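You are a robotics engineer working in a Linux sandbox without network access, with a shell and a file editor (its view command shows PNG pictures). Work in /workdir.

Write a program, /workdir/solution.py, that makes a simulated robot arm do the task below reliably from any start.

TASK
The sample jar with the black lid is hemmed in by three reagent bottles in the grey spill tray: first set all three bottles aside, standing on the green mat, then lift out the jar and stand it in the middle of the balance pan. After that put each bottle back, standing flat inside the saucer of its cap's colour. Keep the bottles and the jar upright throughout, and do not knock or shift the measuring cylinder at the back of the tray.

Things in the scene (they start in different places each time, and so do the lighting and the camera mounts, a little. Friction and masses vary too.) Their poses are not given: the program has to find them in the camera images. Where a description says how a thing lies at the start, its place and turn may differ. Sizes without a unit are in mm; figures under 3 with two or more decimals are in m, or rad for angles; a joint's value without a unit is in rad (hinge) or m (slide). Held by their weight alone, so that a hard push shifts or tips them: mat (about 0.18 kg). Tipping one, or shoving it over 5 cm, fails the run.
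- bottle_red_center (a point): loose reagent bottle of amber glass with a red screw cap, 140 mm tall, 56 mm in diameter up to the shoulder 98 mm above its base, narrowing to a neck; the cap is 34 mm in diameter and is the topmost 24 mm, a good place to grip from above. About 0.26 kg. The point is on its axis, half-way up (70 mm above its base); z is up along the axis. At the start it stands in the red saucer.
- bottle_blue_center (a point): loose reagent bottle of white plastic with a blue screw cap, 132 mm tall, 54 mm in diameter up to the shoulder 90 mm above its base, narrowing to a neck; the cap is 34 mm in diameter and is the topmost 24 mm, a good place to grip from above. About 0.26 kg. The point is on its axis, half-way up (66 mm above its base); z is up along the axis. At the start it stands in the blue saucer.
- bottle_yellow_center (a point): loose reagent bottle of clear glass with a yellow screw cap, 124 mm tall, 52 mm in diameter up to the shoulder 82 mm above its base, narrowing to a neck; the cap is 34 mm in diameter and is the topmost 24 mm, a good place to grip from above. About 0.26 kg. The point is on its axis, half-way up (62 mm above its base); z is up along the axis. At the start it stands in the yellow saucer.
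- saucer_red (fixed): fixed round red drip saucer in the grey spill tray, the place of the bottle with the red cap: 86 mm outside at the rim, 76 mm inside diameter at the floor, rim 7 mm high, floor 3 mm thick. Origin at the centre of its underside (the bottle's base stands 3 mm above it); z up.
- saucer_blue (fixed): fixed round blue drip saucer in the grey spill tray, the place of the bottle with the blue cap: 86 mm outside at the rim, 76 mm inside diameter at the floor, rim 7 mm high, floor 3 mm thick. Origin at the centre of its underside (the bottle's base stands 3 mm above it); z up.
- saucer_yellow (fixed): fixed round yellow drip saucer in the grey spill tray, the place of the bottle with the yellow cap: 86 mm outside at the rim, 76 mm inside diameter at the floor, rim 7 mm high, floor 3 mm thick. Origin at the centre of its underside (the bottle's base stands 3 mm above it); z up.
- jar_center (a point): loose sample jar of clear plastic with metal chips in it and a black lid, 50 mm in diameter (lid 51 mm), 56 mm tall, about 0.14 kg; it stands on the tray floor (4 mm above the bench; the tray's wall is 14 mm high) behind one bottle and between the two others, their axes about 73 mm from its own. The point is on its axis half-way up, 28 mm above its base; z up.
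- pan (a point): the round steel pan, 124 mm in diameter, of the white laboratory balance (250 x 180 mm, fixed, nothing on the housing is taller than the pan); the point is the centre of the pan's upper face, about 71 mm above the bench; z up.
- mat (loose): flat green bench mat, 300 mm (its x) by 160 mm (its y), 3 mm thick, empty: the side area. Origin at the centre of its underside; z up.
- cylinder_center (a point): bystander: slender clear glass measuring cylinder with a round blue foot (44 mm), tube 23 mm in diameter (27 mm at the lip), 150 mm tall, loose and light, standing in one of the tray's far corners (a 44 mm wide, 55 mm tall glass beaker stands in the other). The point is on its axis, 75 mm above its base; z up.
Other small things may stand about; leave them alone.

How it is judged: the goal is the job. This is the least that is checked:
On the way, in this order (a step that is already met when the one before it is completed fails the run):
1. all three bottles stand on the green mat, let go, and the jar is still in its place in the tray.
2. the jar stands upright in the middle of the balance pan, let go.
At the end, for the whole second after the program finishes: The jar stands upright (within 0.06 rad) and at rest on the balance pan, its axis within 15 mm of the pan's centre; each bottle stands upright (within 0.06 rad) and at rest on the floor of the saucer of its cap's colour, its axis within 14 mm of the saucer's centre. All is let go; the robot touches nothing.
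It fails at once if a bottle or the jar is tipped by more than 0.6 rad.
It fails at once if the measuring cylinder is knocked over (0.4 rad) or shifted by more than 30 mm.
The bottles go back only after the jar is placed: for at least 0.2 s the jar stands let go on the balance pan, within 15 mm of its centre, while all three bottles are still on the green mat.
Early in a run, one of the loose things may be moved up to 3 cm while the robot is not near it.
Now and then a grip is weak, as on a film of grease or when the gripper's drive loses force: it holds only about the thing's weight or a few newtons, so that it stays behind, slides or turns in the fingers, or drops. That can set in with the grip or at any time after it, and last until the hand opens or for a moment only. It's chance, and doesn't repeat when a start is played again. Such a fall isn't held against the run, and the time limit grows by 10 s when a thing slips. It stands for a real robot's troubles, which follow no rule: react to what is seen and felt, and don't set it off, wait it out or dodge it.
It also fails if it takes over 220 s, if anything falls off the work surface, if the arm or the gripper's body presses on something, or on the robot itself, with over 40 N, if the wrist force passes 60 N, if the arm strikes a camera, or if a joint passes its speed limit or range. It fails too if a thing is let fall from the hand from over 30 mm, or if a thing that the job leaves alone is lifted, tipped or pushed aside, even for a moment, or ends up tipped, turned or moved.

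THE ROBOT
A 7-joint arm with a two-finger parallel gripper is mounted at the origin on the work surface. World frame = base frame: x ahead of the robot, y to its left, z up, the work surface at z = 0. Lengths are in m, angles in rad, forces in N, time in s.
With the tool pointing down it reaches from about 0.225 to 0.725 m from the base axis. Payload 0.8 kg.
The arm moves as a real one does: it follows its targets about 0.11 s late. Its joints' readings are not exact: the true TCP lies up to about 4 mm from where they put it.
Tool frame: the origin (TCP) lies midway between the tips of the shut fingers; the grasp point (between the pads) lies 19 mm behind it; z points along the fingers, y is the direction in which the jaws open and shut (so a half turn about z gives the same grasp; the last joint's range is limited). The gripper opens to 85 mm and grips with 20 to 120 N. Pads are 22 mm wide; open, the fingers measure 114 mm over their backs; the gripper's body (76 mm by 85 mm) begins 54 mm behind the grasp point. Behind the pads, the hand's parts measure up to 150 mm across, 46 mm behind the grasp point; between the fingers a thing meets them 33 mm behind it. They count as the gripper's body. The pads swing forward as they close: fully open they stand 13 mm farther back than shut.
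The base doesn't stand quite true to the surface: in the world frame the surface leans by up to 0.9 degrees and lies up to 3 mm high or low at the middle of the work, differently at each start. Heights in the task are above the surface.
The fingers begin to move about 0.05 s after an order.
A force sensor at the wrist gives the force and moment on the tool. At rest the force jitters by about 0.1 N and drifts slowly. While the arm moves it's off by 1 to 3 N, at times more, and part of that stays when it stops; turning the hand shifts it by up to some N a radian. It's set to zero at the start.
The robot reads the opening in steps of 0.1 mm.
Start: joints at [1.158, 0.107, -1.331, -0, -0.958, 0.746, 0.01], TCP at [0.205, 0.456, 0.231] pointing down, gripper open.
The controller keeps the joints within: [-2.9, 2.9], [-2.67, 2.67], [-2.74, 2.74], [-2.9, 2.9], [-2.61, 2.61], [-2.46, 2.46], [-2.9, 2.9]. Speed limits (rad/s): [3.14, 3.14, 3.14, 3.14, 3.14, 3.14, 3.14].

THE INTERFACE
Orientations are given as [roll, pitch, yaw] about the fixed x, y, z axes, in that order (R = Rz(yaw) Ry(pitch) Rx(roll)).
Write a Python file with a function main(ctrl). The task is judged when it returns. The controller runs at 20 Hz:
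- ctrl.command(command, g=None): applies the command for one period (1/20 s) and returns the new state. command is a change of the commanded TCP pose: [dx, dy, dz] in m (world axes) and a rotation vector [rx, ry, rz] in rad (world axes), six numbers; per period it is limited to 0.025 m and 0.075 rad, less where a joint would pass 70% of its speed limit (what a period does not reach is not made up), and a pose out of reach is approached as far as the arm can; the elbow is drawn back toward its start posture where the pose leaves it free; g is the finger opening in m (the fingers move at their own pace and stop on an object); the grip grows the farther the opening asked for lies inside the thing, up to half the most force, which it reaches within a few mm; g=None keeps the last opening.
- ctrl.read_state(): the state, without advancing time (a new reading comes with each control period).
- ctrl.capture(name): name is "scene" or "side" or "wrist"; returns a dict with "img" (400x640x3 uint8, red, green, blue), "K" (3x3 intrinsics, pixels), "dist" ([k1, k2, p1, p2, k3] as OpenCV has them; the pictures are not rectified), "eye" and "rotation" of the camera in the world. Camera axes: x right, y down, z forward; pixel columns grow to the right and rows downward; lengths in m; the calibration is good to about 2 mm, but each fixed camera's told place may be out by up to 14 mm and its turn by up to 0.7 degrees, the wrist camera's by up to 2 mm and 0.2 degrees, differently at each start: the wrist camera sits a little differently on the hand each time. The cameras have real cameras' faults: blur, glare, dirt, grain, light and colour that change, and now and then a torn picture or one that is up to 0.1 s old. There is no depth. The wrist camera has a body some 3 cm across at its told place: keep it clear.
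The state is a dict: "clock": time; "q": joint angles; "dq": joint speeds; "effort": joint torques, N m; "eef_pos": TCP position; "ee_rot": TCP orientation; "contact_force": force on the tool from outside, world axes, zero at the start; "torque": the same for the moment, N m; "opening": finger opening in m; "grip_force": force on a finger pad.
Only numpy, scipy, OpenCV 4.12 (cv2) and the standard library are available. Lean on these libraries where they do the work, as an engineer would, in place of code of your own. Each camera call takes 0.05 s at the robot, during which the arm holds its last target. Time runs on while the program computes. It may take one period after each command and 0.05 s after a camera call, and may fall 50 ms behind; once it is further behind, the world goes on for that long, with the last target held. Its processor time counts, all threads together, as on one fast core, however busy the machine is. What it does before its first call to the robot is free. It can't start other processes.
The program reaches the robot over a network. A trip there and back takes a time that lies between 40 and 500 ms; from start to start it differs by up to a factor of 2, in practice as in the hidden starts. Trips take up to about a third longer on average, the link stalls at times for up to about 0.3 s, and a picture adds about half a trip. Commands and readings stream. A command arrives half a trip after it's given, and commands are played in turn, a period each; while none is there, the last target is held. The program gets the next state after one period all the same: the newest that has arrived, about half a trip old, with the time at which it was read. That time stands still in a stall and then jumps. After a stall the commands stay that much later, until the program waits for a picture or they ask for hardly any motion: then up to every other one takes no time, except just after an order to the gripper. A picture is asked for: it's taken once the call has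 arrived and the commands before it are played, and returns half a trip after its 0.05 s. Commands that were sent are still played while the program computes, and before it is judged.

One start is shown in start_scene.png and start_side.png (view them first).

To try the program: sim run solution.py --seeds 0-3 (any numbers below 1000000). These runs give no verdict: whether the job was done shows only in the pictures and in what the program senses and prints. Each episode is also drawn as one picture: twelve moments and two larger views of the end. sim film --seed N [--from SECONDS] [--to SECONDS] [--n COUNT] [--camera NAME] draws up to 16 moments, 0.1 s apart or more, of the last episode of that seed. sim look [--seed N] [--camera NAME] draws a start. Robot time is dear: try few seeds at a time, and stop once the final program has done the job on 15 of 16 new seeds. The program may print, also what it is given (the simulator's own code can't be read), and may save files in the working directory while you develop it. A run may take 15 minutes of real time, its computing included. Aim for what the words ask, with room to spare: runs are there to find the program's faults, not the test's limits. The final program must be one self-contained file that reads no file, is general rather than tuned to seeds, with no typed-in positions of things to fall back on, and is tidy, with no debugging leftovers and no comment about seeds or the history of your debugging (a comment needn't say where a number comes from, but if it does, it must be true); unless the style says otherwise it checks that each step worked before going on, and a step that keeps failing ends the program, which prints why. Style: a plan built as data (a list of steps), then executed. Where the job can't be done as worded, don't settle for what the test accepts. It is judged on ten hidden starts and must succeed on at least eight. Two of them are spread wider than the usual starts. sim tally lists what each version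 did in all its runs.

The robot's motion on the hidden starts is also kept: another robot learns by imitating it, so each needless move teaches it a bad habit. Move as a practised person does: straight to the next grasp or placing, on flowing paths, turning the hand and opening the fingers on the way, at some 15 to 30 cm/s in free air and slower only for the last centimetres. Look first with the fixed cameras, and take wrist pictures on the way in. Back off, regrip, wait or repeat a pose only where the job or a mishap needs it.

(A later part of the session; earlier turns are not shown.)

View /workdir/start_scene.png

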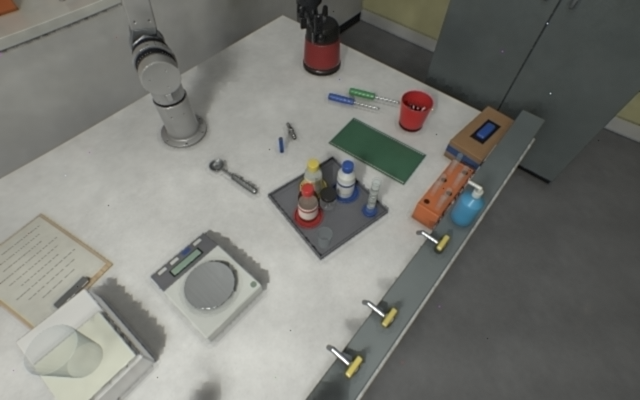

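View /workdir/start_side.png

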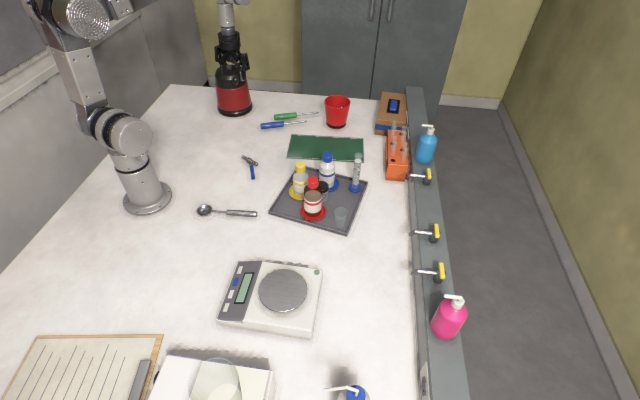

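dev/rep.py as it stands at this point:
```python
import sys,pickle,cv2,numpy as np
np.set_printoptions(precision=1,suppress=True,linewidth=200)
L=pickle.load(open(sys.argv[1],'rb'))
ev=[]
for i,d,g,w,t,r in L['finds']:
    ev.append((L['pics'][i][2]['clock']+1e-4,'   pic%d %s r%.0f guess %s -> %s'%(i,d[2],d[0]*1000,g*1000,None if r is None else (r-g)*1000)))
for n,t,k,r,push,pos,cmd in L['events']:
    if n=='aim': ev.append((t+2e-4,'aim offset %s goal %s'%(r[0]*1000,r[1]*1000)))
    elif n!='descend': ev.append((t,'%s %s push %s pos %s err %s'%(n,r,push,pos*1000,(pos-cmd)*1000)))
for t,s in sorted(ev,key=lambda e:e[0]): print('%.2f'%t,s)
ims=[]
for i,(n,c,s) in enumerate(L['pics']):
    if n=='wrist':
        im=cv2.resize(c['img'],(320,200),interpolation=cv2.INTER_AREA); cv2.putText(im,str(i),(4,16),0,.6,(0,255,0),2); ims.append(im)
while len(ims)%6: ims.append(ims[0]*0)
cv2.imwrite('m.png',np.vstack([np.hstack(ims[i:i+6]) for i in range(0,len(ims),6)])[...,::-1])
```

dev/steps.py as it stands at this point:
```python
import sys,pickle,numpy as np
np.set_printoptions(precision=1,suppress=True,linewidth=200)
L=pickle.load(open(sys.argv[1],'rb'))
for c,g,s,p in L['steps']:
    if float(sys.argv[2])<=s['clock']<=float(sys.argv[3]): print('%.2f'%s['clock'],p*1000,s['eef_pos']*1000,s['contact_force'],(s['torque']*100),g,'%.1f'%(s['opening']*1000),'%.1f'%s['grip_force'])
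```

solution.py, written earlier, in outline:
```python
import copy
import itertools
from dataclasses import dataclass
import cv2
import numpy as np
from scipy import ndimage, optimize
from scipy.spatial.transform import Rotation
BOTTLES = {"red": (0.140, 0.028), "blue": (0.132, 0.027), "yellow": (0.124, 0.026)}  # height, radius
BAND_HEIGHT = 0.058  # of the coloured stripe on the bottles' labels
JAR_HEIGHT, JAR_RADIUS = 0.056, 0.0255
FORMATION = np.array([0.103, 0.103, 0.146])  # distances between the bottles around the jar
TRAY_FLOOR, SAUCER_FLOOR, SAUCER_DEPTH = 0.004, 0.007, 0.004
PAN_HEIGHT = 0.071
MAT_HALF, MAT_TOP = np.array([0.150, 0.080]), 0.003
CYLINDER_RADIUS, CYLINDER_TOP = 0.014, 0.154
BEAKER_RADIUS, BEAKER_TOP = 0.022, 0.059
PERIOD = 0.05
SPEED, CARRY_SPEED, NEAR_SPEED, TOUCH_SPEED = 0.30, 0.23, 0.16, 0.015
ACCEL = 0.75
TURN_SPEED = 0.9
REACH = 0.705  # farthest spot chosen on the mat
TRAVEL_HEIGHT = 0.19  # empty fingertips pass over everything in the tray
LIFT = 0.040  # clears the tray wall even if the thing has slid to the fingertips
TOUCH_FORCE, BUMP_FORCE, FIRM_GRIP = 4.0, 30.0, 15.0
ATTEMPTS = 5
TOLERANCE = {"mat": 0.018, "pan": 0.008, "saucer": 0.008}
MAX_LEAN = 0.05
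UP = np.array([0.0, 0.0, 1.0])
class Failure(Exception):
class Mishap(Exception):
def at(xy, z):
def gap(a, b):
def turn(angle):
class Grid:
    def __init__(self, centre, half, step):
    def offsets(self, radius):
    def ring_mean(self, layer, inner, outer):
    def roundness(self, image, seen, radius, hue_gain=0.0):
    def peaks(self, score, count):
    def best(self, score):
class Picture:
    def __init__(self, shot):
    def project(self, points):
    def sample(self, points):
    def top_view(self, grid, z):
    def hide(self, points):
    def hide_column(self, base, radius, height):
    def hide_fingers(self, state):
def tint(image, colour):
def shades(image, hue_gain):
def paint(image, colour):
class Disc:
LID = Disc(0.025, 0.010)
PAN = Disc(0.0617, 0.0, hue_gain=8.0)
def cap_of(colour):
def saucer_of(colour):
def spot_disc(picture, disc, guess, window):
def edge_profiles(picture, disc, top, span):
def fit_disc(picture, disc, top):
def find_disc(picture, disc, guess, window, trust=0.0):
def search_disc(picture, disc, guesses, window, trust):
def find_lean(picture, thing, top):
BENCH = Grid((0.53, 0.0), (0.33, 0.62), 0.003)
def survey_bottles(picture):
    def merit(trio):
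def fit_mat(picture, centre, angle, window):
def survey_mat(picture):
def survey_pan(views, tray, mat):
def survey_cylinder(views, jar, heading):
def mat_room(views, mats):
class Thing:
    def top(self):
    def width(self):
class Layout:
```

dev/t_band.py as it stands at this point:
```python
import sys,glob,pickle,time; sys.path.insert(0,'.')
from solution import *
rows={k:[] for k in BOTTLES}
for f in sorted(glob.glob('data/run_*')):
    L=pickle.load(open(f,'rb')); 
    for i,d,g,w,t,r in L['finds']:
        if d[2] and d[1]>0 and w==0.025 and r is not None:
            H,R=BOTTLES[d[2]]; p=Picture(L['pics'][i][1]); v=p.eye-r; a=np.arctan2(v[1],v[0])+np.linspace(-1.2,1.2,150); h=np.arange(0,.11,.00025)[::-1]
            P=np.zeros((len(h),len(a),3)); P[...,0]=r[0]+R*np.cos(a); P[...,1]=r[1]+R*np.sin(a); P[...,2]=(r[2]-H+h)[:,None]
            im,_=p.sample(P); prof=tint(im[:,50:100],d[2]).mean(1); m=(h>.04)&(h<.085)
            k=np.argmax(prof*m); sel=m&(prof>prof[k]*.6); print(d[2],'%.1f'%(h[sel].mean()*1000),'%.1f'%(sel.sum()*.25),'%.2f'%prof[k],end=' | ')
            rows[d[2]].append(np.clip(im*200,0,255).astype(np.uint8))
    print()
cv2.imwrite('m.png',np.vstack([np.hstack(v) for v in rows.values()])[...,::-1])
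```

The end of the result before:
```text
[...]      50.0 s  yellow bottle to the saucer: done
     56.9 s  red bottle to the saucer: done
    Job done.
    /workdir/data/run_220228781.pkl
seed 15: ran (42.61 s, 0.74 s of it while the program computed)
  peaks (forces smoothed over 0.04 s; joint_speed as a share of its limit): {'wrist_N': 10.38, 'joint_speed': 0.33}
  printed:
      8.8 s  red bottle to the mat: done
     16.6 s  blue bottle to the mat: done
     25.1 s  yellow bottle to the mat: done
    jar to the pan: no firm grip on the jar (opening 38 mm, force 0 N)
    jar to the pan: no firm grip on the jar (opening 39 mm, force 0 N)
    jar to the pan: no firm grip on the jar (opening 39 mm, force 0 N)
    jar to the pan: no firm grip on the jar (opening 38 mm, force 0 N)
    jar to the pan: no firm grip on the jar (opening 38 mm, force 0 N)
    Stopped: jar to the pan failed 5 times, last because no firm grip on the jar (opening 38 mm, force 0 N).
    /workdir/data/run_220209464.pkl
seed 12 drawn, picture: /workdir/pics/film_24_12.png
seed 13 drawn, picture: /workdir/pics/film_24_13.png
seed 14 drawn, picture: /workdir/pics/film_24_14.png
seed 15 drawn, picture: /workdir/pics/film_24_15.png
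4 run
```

```bash
cd /workdir; python3 dev/rep.py data/run_220209464.pkl | grep -E "None r25|grip"; cp m.png m15.png; echo; python3 dev/rep.py data/run_220163184.pkl | awk '$1>33'; cp m.png m11.png;  python3 dev/rep.py data/run_220228781.pkl | awk '$1>46&&$1<51'; python3 dev/steps.py data/run_220235606.pkl 12.3 14.5 | cut -c1-130;python3 dev/rep.py data/run_220228781.pkl >/dev/null
```

View /workdir/m15.png

View /workdir/m11.png

View /workdir/m.png

```text
3.41    pic2 None r25 guess [553.7   7.   58.7] -> [  5.4 -40.2   0. ]
4.58 grip None push [ 1.4 -0.1 -1.2] pos [571.8  77.7 122.6] err [ 2.  -0.9  2. ]
11.23    pic5 None r25 guess [559.1 -33.2  58.7] -> None
12.33 grip None push [-0.3 -0.6 -1.7] pos [483.7  21.4 112. ] err [ 0.5 -1.  -0.6]
19.08    pic8 None r25 guess [559.1 -33.2  58.7] -> None
20.09 grip None push [-2.3 -1.2 13.9] pos [535.2 -66.6 103.1] err [-0.4 -0.7 -1.4]
27.69    pic11 None r25 guess [559.1 -33.2  58.7] -> None
28.77    pic12 None r25 guess [559.1 -33.2  58.7] -> None
28.77    pic12 None r25 guess [559.1 -33.2  81.1] -> None
28.77    pic12 None r25 guess [559.1 -33.2 103.4] -> None
28.77    pic12 None r25 guess [559.1 -33.2 125.7] -> [ 14.9 -24.1  12.1]
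31.53    pic13 None r25 guess [574.  -57.3  58.7] -> None
31.53    pic13 None r25 guess [574.  -57.3  81.1] -> None
31.53    pic13 None r25 guess [574.  -57.3 103.4] -> [ 4.6 -9.3 18.8]
34.15    pic14 None r25 guess [578.6 -66.6  58.7] -> None
34.15    pic14 None r25 guess [578.6 -66.6  81.1] -> [-1.4 -3.2 27.4]
37.01    pic15 None r25 guess [577.2 -69.7  58.7] -> None
37.01    pic15 None r25 guess [577.2 -69.7  81.1] -> [-0.4 -0.9 22.3]
39.60    pic16 None r25 guess [576.7 -70.6  58.7] -> None
39.60    pic16 None r25 guess [576.7 -70.6  81.1] -> [-0.3 -0.2 21.8]

33.56 grip None push [-0.5 -0.3  1.5] pos [621.  -71.2  25.4] err [0.9 0.5 0.3]
37.11 look None push [0. 0. 0.] pos [572.2 159.2 149.4] err [-0.2  0.5 -0.3]
37.11 in_place False push [0. 0. 0.] pos [572.2 159.2 149.4] err [-0.2  0.5 -0.3]
37.11    pic14 None r25 guess [572.6 158.3  58.6] -> None
37.11    pic14 None r25 guess [572.6 158.3  80.9] -> None
37.11    pic14 None r25 guess [572.6 158.3 103.2] -> [-49.6  26.6 -12.2]
37.11    pic14 None r62 guess [539.8 315.7  69.6] -> None
39.90 look None push [0. 0. 0.] pos [522.8 185.  150.3] err [-0.2  0.1  0.2]
39.90 in_place False push [0. 0. 0.] pos [522.8 185.  150.3] err [-0.2  0.1  0.2]
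39.90    pic15 None r25 guess [523.1 184.9  58.6] -> None
39.90    pic15 None r25 guess [523.1 184.9  80.9] -> [-10.8   6.1   8.3]
39.90    pic15 None r62 guess [539.8 315.7  69.6] -> [2.4 2.4 0. ]
42.56 look None push [0. 0. 0.] pos [512.2 191.1 150.3] err [-0.   0.1  0.1]
42.56 in_place False push [0. 0. 0.] pos [512.2 191.1 150.3] err [-0.   0.1  0.1]
42.56    pic16 None r25 guess [512.2 191.   58.6] -> None
42.56    pic16 None r25 guess [512.2 191.   80.9] -> [-10.4   4.6  -9.1]
42.56    pic16 None r62 guess [542.2 318.   69.6] -> [ 0.6 -0.5  0. ]
45.38 look None push [0. 0. 0.] pos [501.1 195.3 149.1] err [-0.4 -0.2 -0.5]
45.38    pic17 None r25 guess [501.9 195.6  58.6] -> None
45.38    pic17 None r25 guess [501.9 195.6  80.9] -> None
45.38    pic17 None r25 guess [501.9 195.6 103.2] -> None
45.38    pic17 None r25 guess [501.9 195.6 125.6] -> None
45.38    pic17 None r25 guess [501.9 195.6  58.6] -> None
45.38    pic17 None r25 guess [501.9 195.6  80.9] -> None
45.38    pic17 None r25 guess [501.9 195.6 103.2] -> None
45.38    pic17 None r25 guess [501.9 195.6 125.6] -> None
46.59 look None push [0. 0. 0.] pos [502.2 195.8 210.5] err [0.2 0.1 0.3]
46.59    pic18 None r25 guess [501.9 195.6  58.6] -> None
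46.59    pic18 None r25 guess [501.9 195.6  80.9] -> None
46.59    pic18 None r25 guess [501.9 195.6 103.2] -> None
46.59    pic18 None r25 guess [501.9 195.6 125.6] -> None
46.59    pic18 None r25 guess [501.9 195.6  58.6] -> None
46.59    pic18 None r25 guess [501.9 195.6  80.9] -> None
46.59    pic18 None r25 guess [501.9 195.6 103.2] -> None
46.59    pic18 None r25 guess [501.9 195.6 125.6] -> None
47.36 look None push [0. 0. 0.] pos [590.6  -7.4 121.4] err [ 0.1 -0.1 -0.1]
47.36    pic18 yellow r16 guess [589.1  -6.8 144.9] -> [-12.2  -3.    3.4]
47.36 aim offset [  5.8   3.1 -95.6] goal [590.4  -7.1   6.6]
48.37 touch_down True push [-0.4  0.6  4.4] pos [585.  -10.2 104.2] err [0.4 0.  6.3]
48.93    pic19 yellow r16 guess [585.  -10.2 132.7] -> None
49.98 look None push [0. 0. 0.] pos [584.3 -10.2 167.7] err [-0.4 -0.  -0. ]
49.98 in_place None push [0. 0. 0.] pos [584.3 -10.2 167.7] err [-0.4 -0.  -0. ]
49.98    pic20 yellow r16 guess [585.  -10.2 127.6] -> [0.1 0.1 0.3]
12.32 [591.  -31.5 124.7] [589.5 -31.  122.3] [ 0.5  1.9 -0.5] [-9.3  4.6  1.1] 0.020399999999999998 52.1 0.0
12.38 [591.  -31.5 124.7] [591.  -31.  123.6] [0.8 1.9 0.2] [-8.8  0.1  2.5] 0.020399999999999998 44.7 0.0
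12.43 [591.  -31.5 124.7] [591.4 -31.2 123.7] [0.6 1.9 0.4] [-8.2 -1.7  2.2] 0.020399999999999998 37.1 0.0
12.47 [591.  -31.5 124.7] [591.3 -31.5 123.7] [ 1.1  1.9 -1.6] [-19.8   5.4   1.5] 0.020399999999999998 32.3 61.3
12.51 [591.  -31.5 125.4] [591.6 -31.6 123.6] [0.8 1.1 6.1] [-20.  -26.7   1.9] None 32.3 61.6
12.57 [591.  -31.5 128.1] [591.5 -31.2 123.6] [0.5 2.1 1.1] [-16.7  -8.7   0.8] None 32.3 61.1
12.62 [591.  -31.5 133.4] [591.5 -31.2 123.5] [0.8 2.1 2.9] [-6.1  4.6  2.4] None 32.3 61.2
12.67 [590.5 -31.8 140.7] [591.4 -31.4 123.5] [0.5 1.8 1.9] [-30.2  -2.3   3.1] None 32.3 61.1
12.72 [588.3 -33.2 148.7] [591.2 -31.2 123.3] [0.5 2.4 1.5] [-19.1  -4.4   2.4] None 33.3 19.6
12.78 [584.  -37.  156.1] [590.6 -31.  123. ] [ 0.6  2.  -0.1] [-20.4  -4.1   2. ] None 33.8 6.3
12.82 [580.  -42.3 160.1] [589.3 -30.9 123.7] [ 0.1  2.2 -1. ] [-14.   -2.3   2.3] None 33.8 5.9
12.87 [577.6 -46.6 162.1] [588.  -30.8 126.1] [ 0.4  1.8 -1.2] [-11.6   3.    1.7] None 33.8 5.5
12.88 [575.8 -50.5 163.1] [587.9 -30.8 126.9] [ 0.3  2.4 -1. ] [-11.9   3.    0.3] None 33.8 5.4
12.97 [574.1 -54.6 164.1] [587.9 -30.8 140.8] [ 1.6  3.5 -1.5] [ 3.7 -4.   1.4] None 33.8 2.7
13.03 [573.1 -59.  164.4] [586.3 -33.3 152. ] [1.7 3.3 1. ] [ 2.3 -0.1  2.5] None 31.6 0.0
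13.07 [572.  -63.5 164.6] [583.9 -38.4 160.1] [-0.5  2.   1.9] [-9.1 12.7  2. ] None 23.5 0.0
13.12 [571.6 -65.2 164.7] [583.9 -42.8 164.8] [1.  1.7 1.5] [-15.1  -4.4   1.4] None 20.5 0.0
13.17 [571.6 -65.2 164.7] [581.7 -44.8 165.4] [1.2 1.8 1.1] [-9.5 -2.2  1.7] 0.064 20.4 0.0
13.22 [571.6 -65.2 164.8] [577.4 -47.6 164.1] [-0.2  2.2  0.1] [-3.7  6.   2.5] 0.064 20.4 0.0
13.28 [571.6 -65.2 164.8] [574.  -52.9 163.1] [ 0.3  1.6 -0.8] [-10.2   4.9   2.4] 0.064 20.4 0.0
13.32 [571.6 -65.2 164.8] [572.5 -57.7 163.2] [ 0.7  2.4 -0.4] [-10.3   4.7   1.8] 0.064 20.4 0.0
13.37 [571.9 -64.6 166. ] [572.  -61.3 163.6] [0.8 2.  0.1] [-12.6   3.3   2.4] 0.064 20.4 0.0
13.43 [573.  -62.3 169.8] [571.5 -64.8 163.9] [0.3 1.  0.2] [-15.2   3.9   2.6] 0.064 25.1 0.0
13.46 [575.1 -57.7 174.7] [571.3 -65.6 163.9] [ 0.2  1.2 -0. ] [-16.5   2.2   2.8] 0.064 30.0 0.0
13.53 [578.1 -51.4 179.7] [571.2 -64.9 163.6] [0.3 1.9 0.2] [-8.5  0.6  3. ] 0.064 39.9 0.0
13.57 [581.4 -44.5 183.5] [571.1 -64.6 163.4] [0.3 2.4 0.1] [-6.   1.6  3. ] 0.064 46.1 0.0
13.62 [584.4 -38.2 184.7] [571.1 -65.2 163.6] [0.4 1.6 0.3] [-9.9  1.7  1. ] 0.064 54.8 0.0
13.68 [586.6 -33.7 184.7] [570.7 -65.  163.8] [-0.1  0.7 -0.5] [-13.9   0.9   1.1] 0.064 62.1 0.0
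13.72 [587.7 -31.4 184.7] [570.2 -62.9 165.8] [-1.   0.3 -0.8] [-14.4   7.9   1.5] 0.064 63.9 0.0
13.77 [587.9 -30.8 184.7] [571.6 -59.6 169.8] [-0.6  0.5 -1.1] [-14.9  10.1   1.9] 0.064 64.0 0.0
13.82 [587.9 -30.8 184.7] [576.9 -53.  177.5] [0.4 0.8 0.7] [-10.8   0.3   1.7] None 64.0 0.0
13.88 [587.9 -30.8 184.7] [581.1 -45.9 183.2] [0.8 1.5 3. ] [-8.8  1.5  2.4] None 64.0 0.0
13.92 [587.9 -30.8 184.7] [584.2 -40.1 185.6] [0.5 2.6 2.5] [-4.2 -0.1  1.2] None 64.0 0.0
14.27 [588.2 -30.4 182.9] [587.6 -29.6 183.4] [0.5 2.1 0.2] [-7.8  1.7  2.6] None 64.0 0.0
14.32 [588.7 -30.4 179. ] [587.5 -29.9 183.2] [-0.   1.9  0.2] [-7.9  1.6  2.8] None 64.0 0.0
14.37 [588.7 -30.4 172.4] [587.3 -30.2 183. ] [0.3 1.6 0. ] [-9.8  2.5  0.6] None 64.0 0.0
14.42 [588.7 -30.4 164.6] [587.5 -30.2 183.2] [0.4 1.8 0.1] [-9.6  1.8  1.9] None 64.0 0.0
14.46 [588.7 -30.4 156.9] [587.6 -30.2 183.4] [0.4 2.  0.2] [-8.5  3.5  1.6] None 64.0 0.0
```

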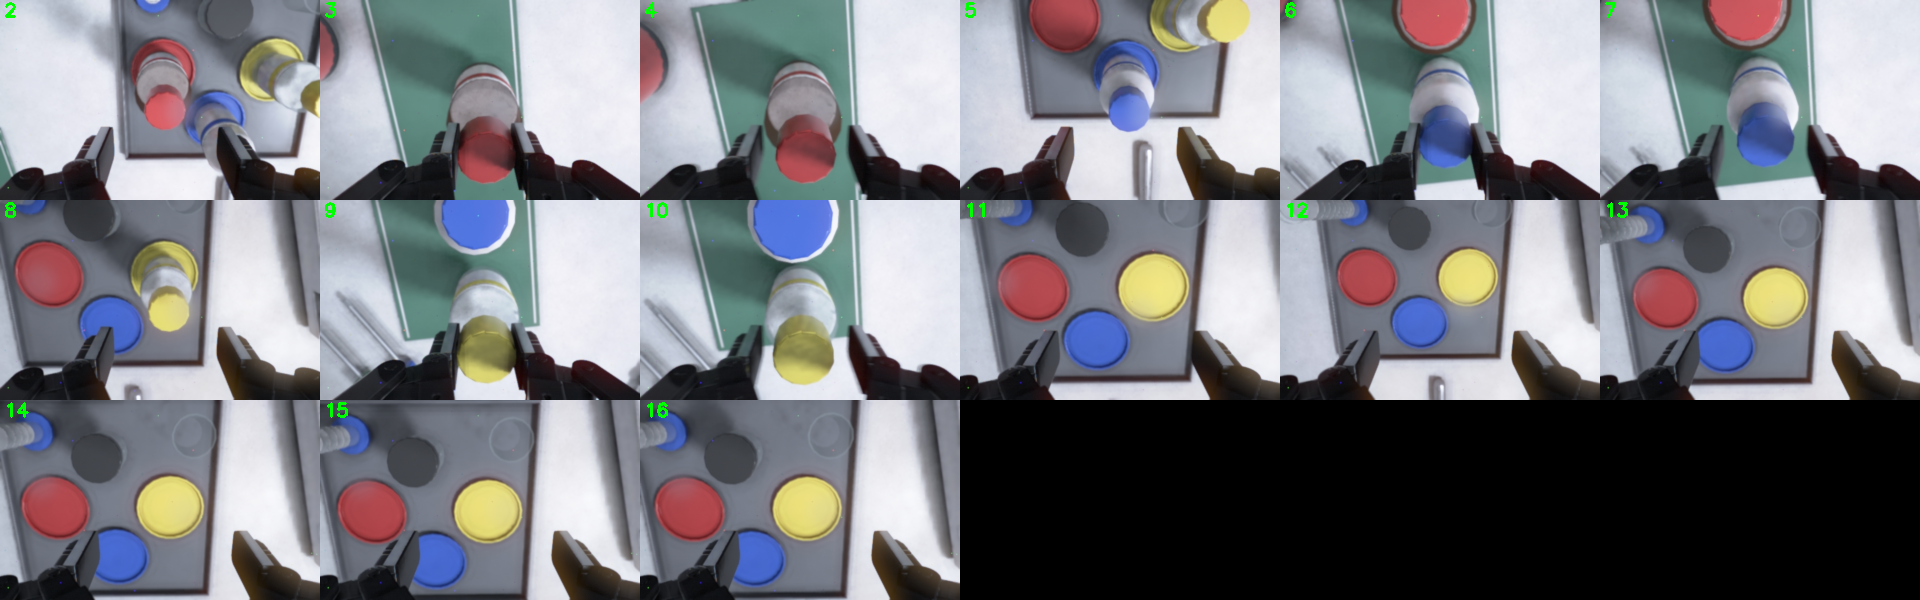

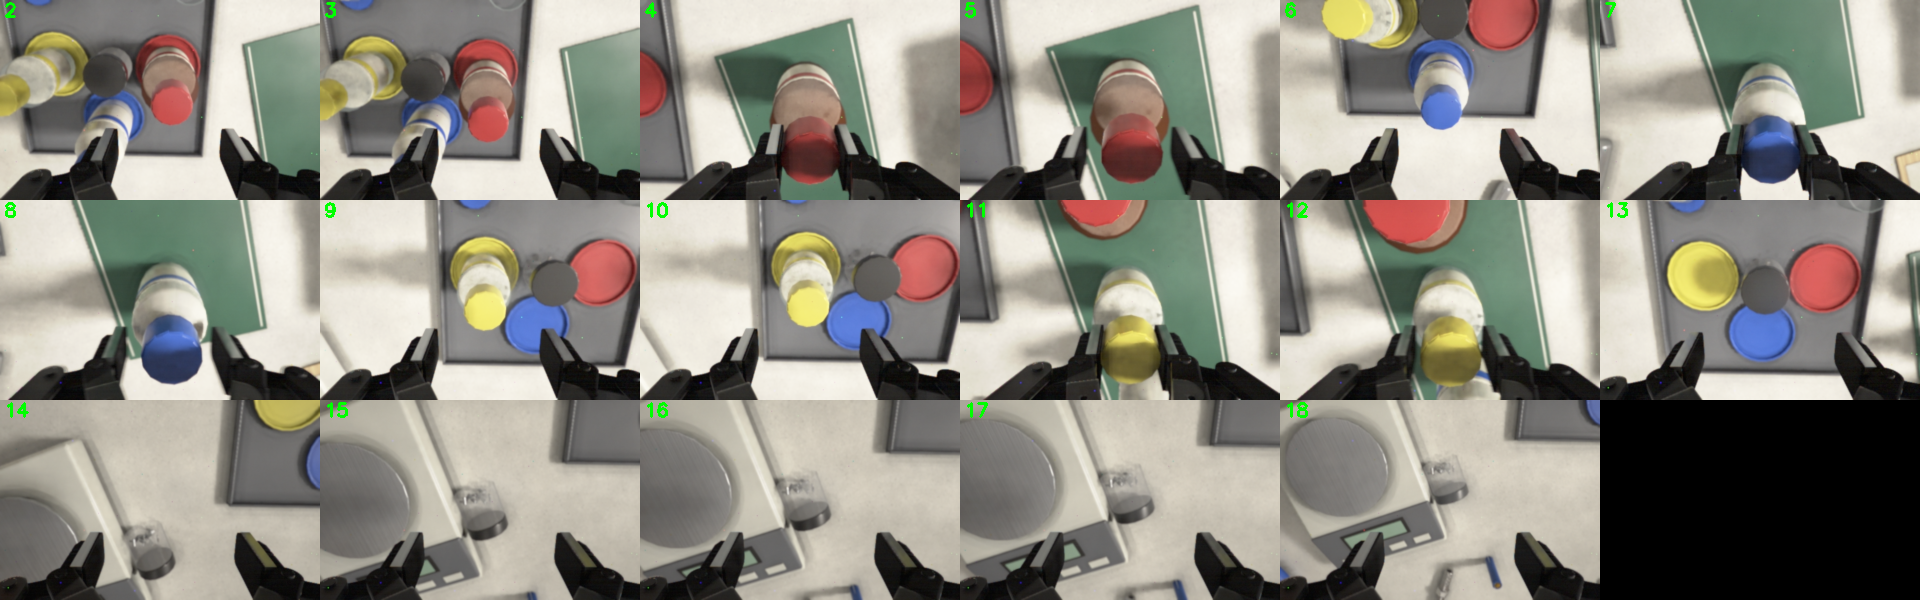

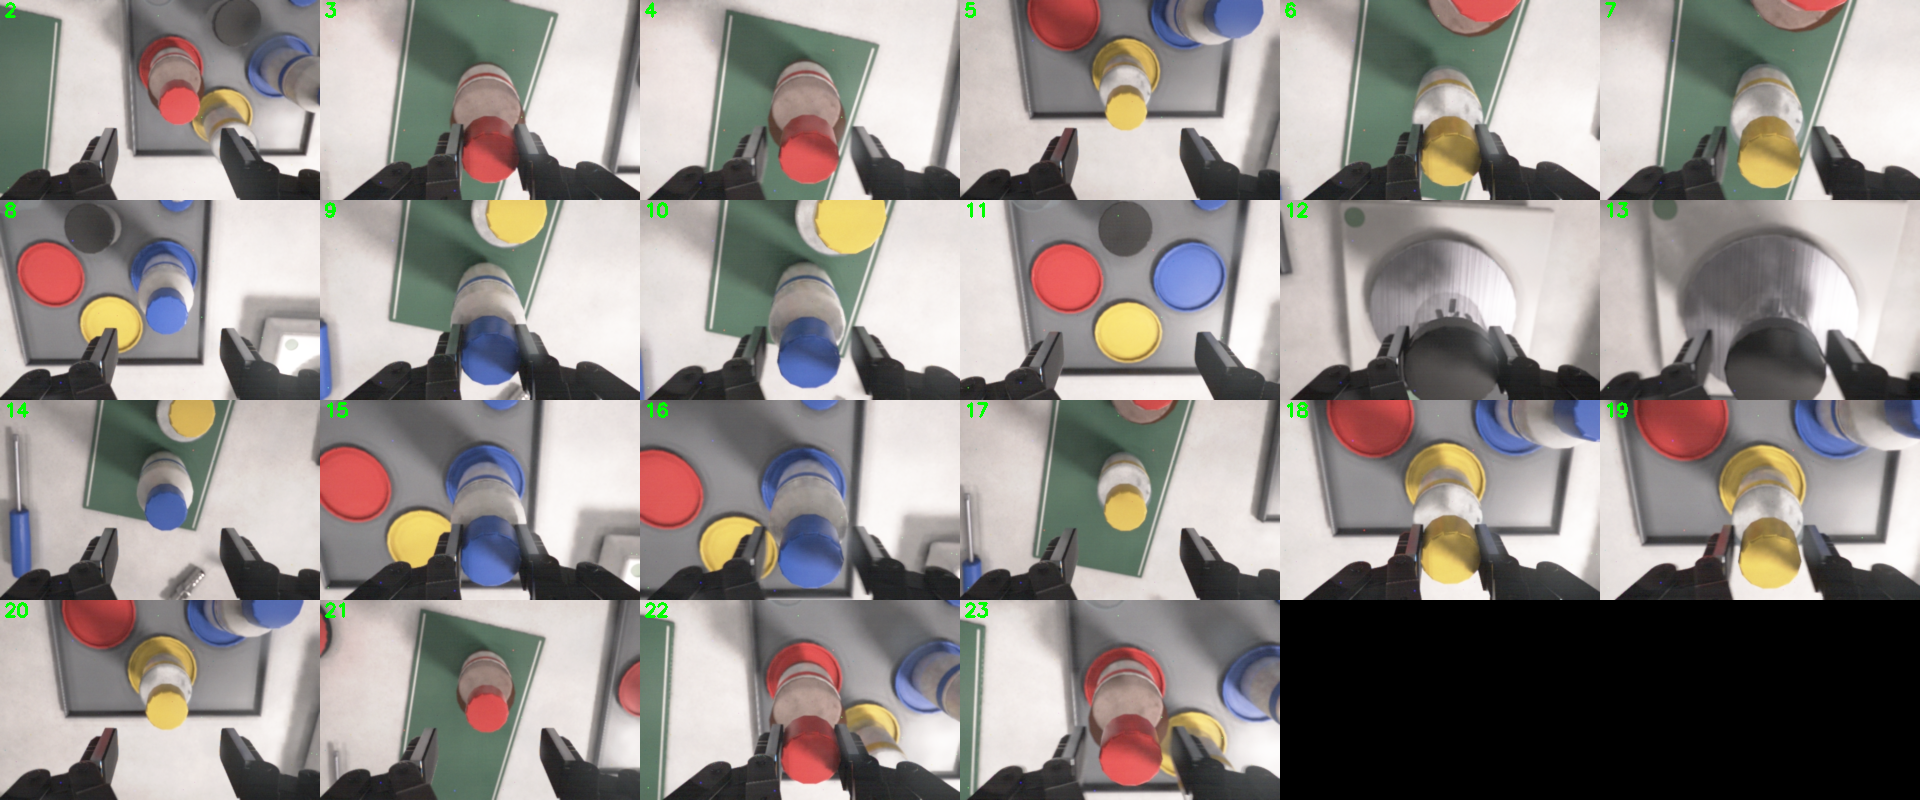

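```bash
cd /workdir; cat > dev/t_jar.py <<'E'
import sys,glob,pickle,time; sys.path.insert(0,'.')
from solution import *
np.set_printoptions(precision=1,suppress=True,linewidth=200)
ims=[]
S=[[p[1] for p in pickle.load(open(f,'rb'))['pics'][:2]] for f in sorted(glob.glob('data/run_*'))[-7:]]
for sh in S:
    ps=[Picture(c) for c in sh]; L=Layout(ps); G=Grid(L.jar.base[:2],.15,.0012)
    print([round(gap(a.base,b.base)*1000) for a,b in itertools.combinations(L.bottles,2)])
    ims.append(np.vstack([np.clip(p.top_view(G,.06)[0]*220,0,255).astype(np.uint8) for p in ps]))
cv2.imwrite('m.png',np.hstack(ims)[...,::-1])
L=pickle.load(open('data/run_220228781.pkl','rb')); ims=[]
for i,d,g,w,t,r in L['finds']:
    if i in(18,19):
        n,c,s=L['pics'][i]; p=Picture(c); p.hide_fingers(s); d=Disc(*d); sc,xy=spot_disc(p,d,g,w); f=fit_disc(p,d,g)
        print(sc,(xy-g[:2])*1000,None if f is None else (np.array(f)-g)*1000)
        ims.append(np.hstack([c['img'],np.repeat((paint(p.image,'yellow')*255*(.5+.5*p.clear)).astype(np.uint8)[...,None],3,2)]))
cv2.imwrite('m2.png',np.vstack(ims)[...,::-1])
E
python3 dev/t_jar.py
```

View /workdir/m.png

View /workdir/m2.png

```text
[101, 102, 144]
[152, 107, 103]
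[104, 149, 103]
[102, 145, 102]
[102, 104, 147]
[145, 105, 105]
[96, 105, 143]
0.7680882215499878 [-12.  -2.] [[-3.1 -0.5  0. ]
 [-4.  -0.7 -1.4]]
0.8204687833786011 [-6.  0.] [[ 1.7  0.9  0. ]
 [-0.9  0.3 -4. ]]
```

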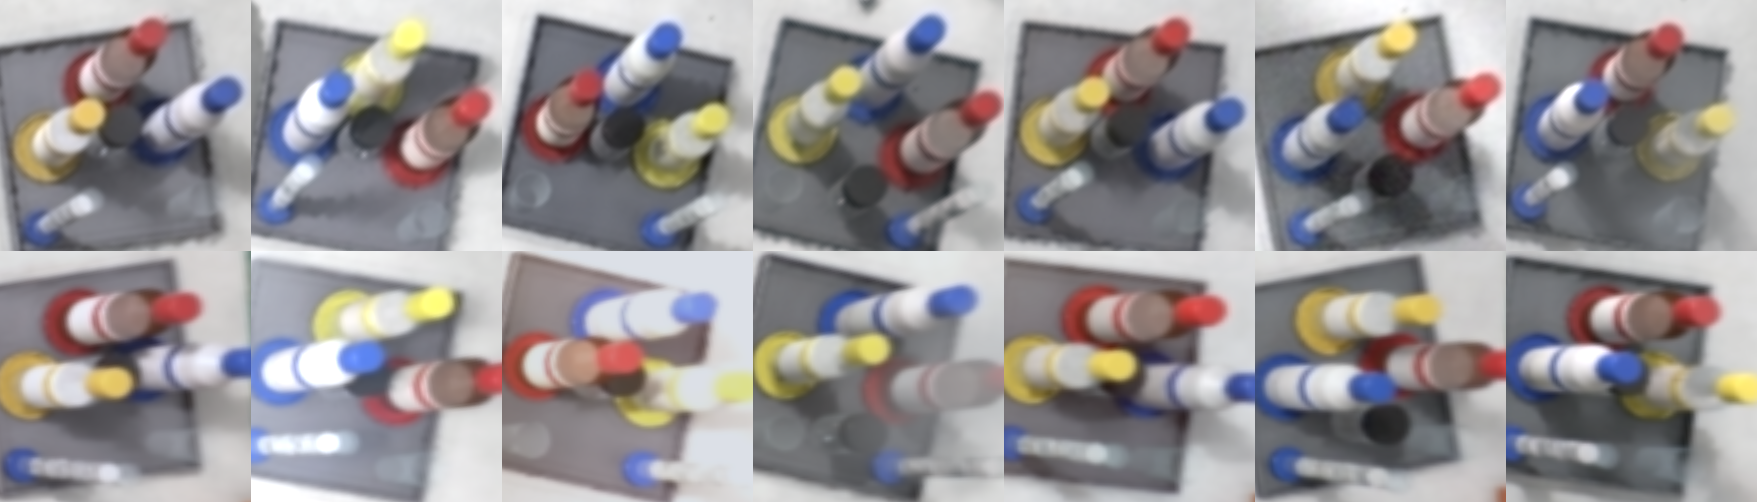

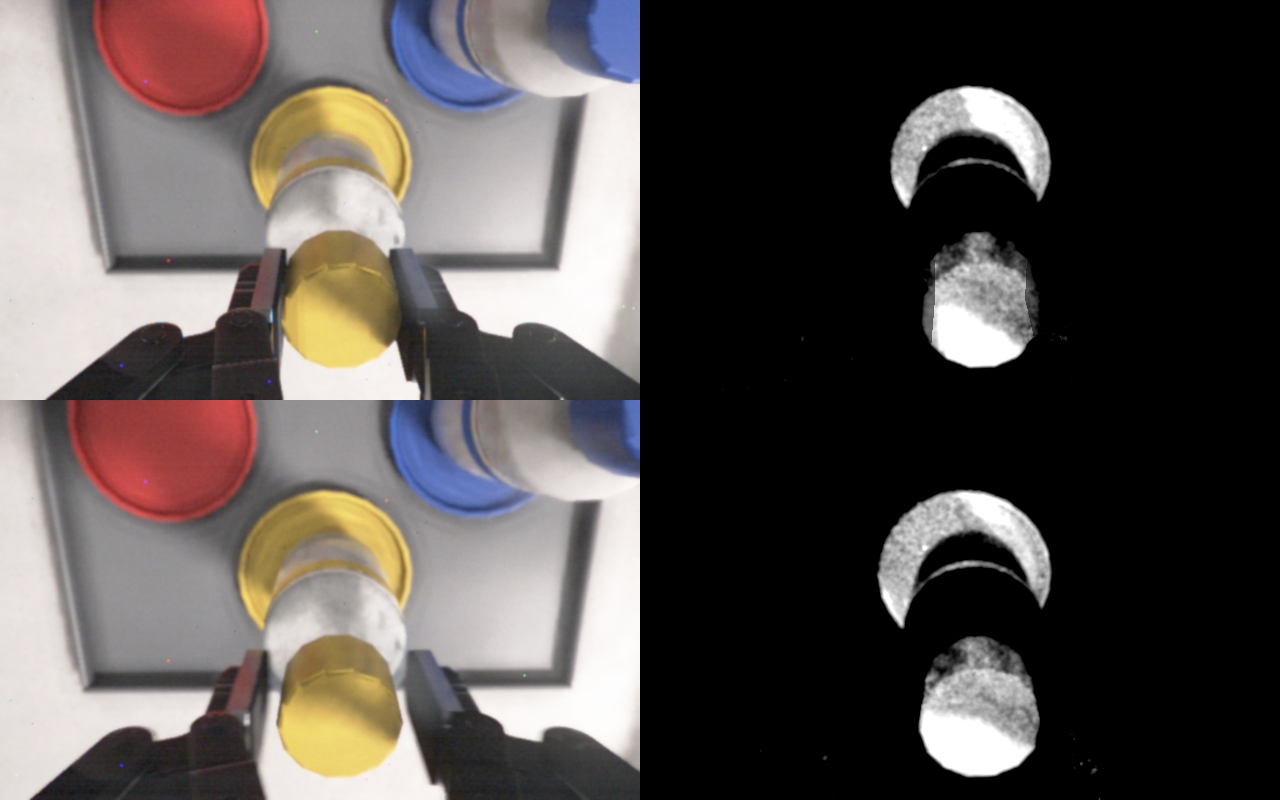

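```bash
cd /workdir; mkdir -p looks; for s in $(seq 100 243); do f=$(sim look --seed $s --camera scene | awk '{print $2}'); cp $f looks/$s.png; done; python3 - <<'E'
import cv2,numpy as np
for k in range(2):
    ims=[]
    for s in range(100+72*k,172+72*k):
        im=cv2.imread(f'looks/{s}.png')[125:315,235:455].astype(np.float32); im=np.clip(im*200/np.percentile(im,80),0,255).astype(np.uint8); cv2.putText(im,str(s),(2,12),0,.45,(0,0,255),1); ims.append(im)
    cv2.imwrite(f'm{k+1}.png',np.vstack([np.hstack(ims[i:i+9]) for i in range(0,72,9)]))
E
```

View /workdir/m1.png

View /workdir/m2.png

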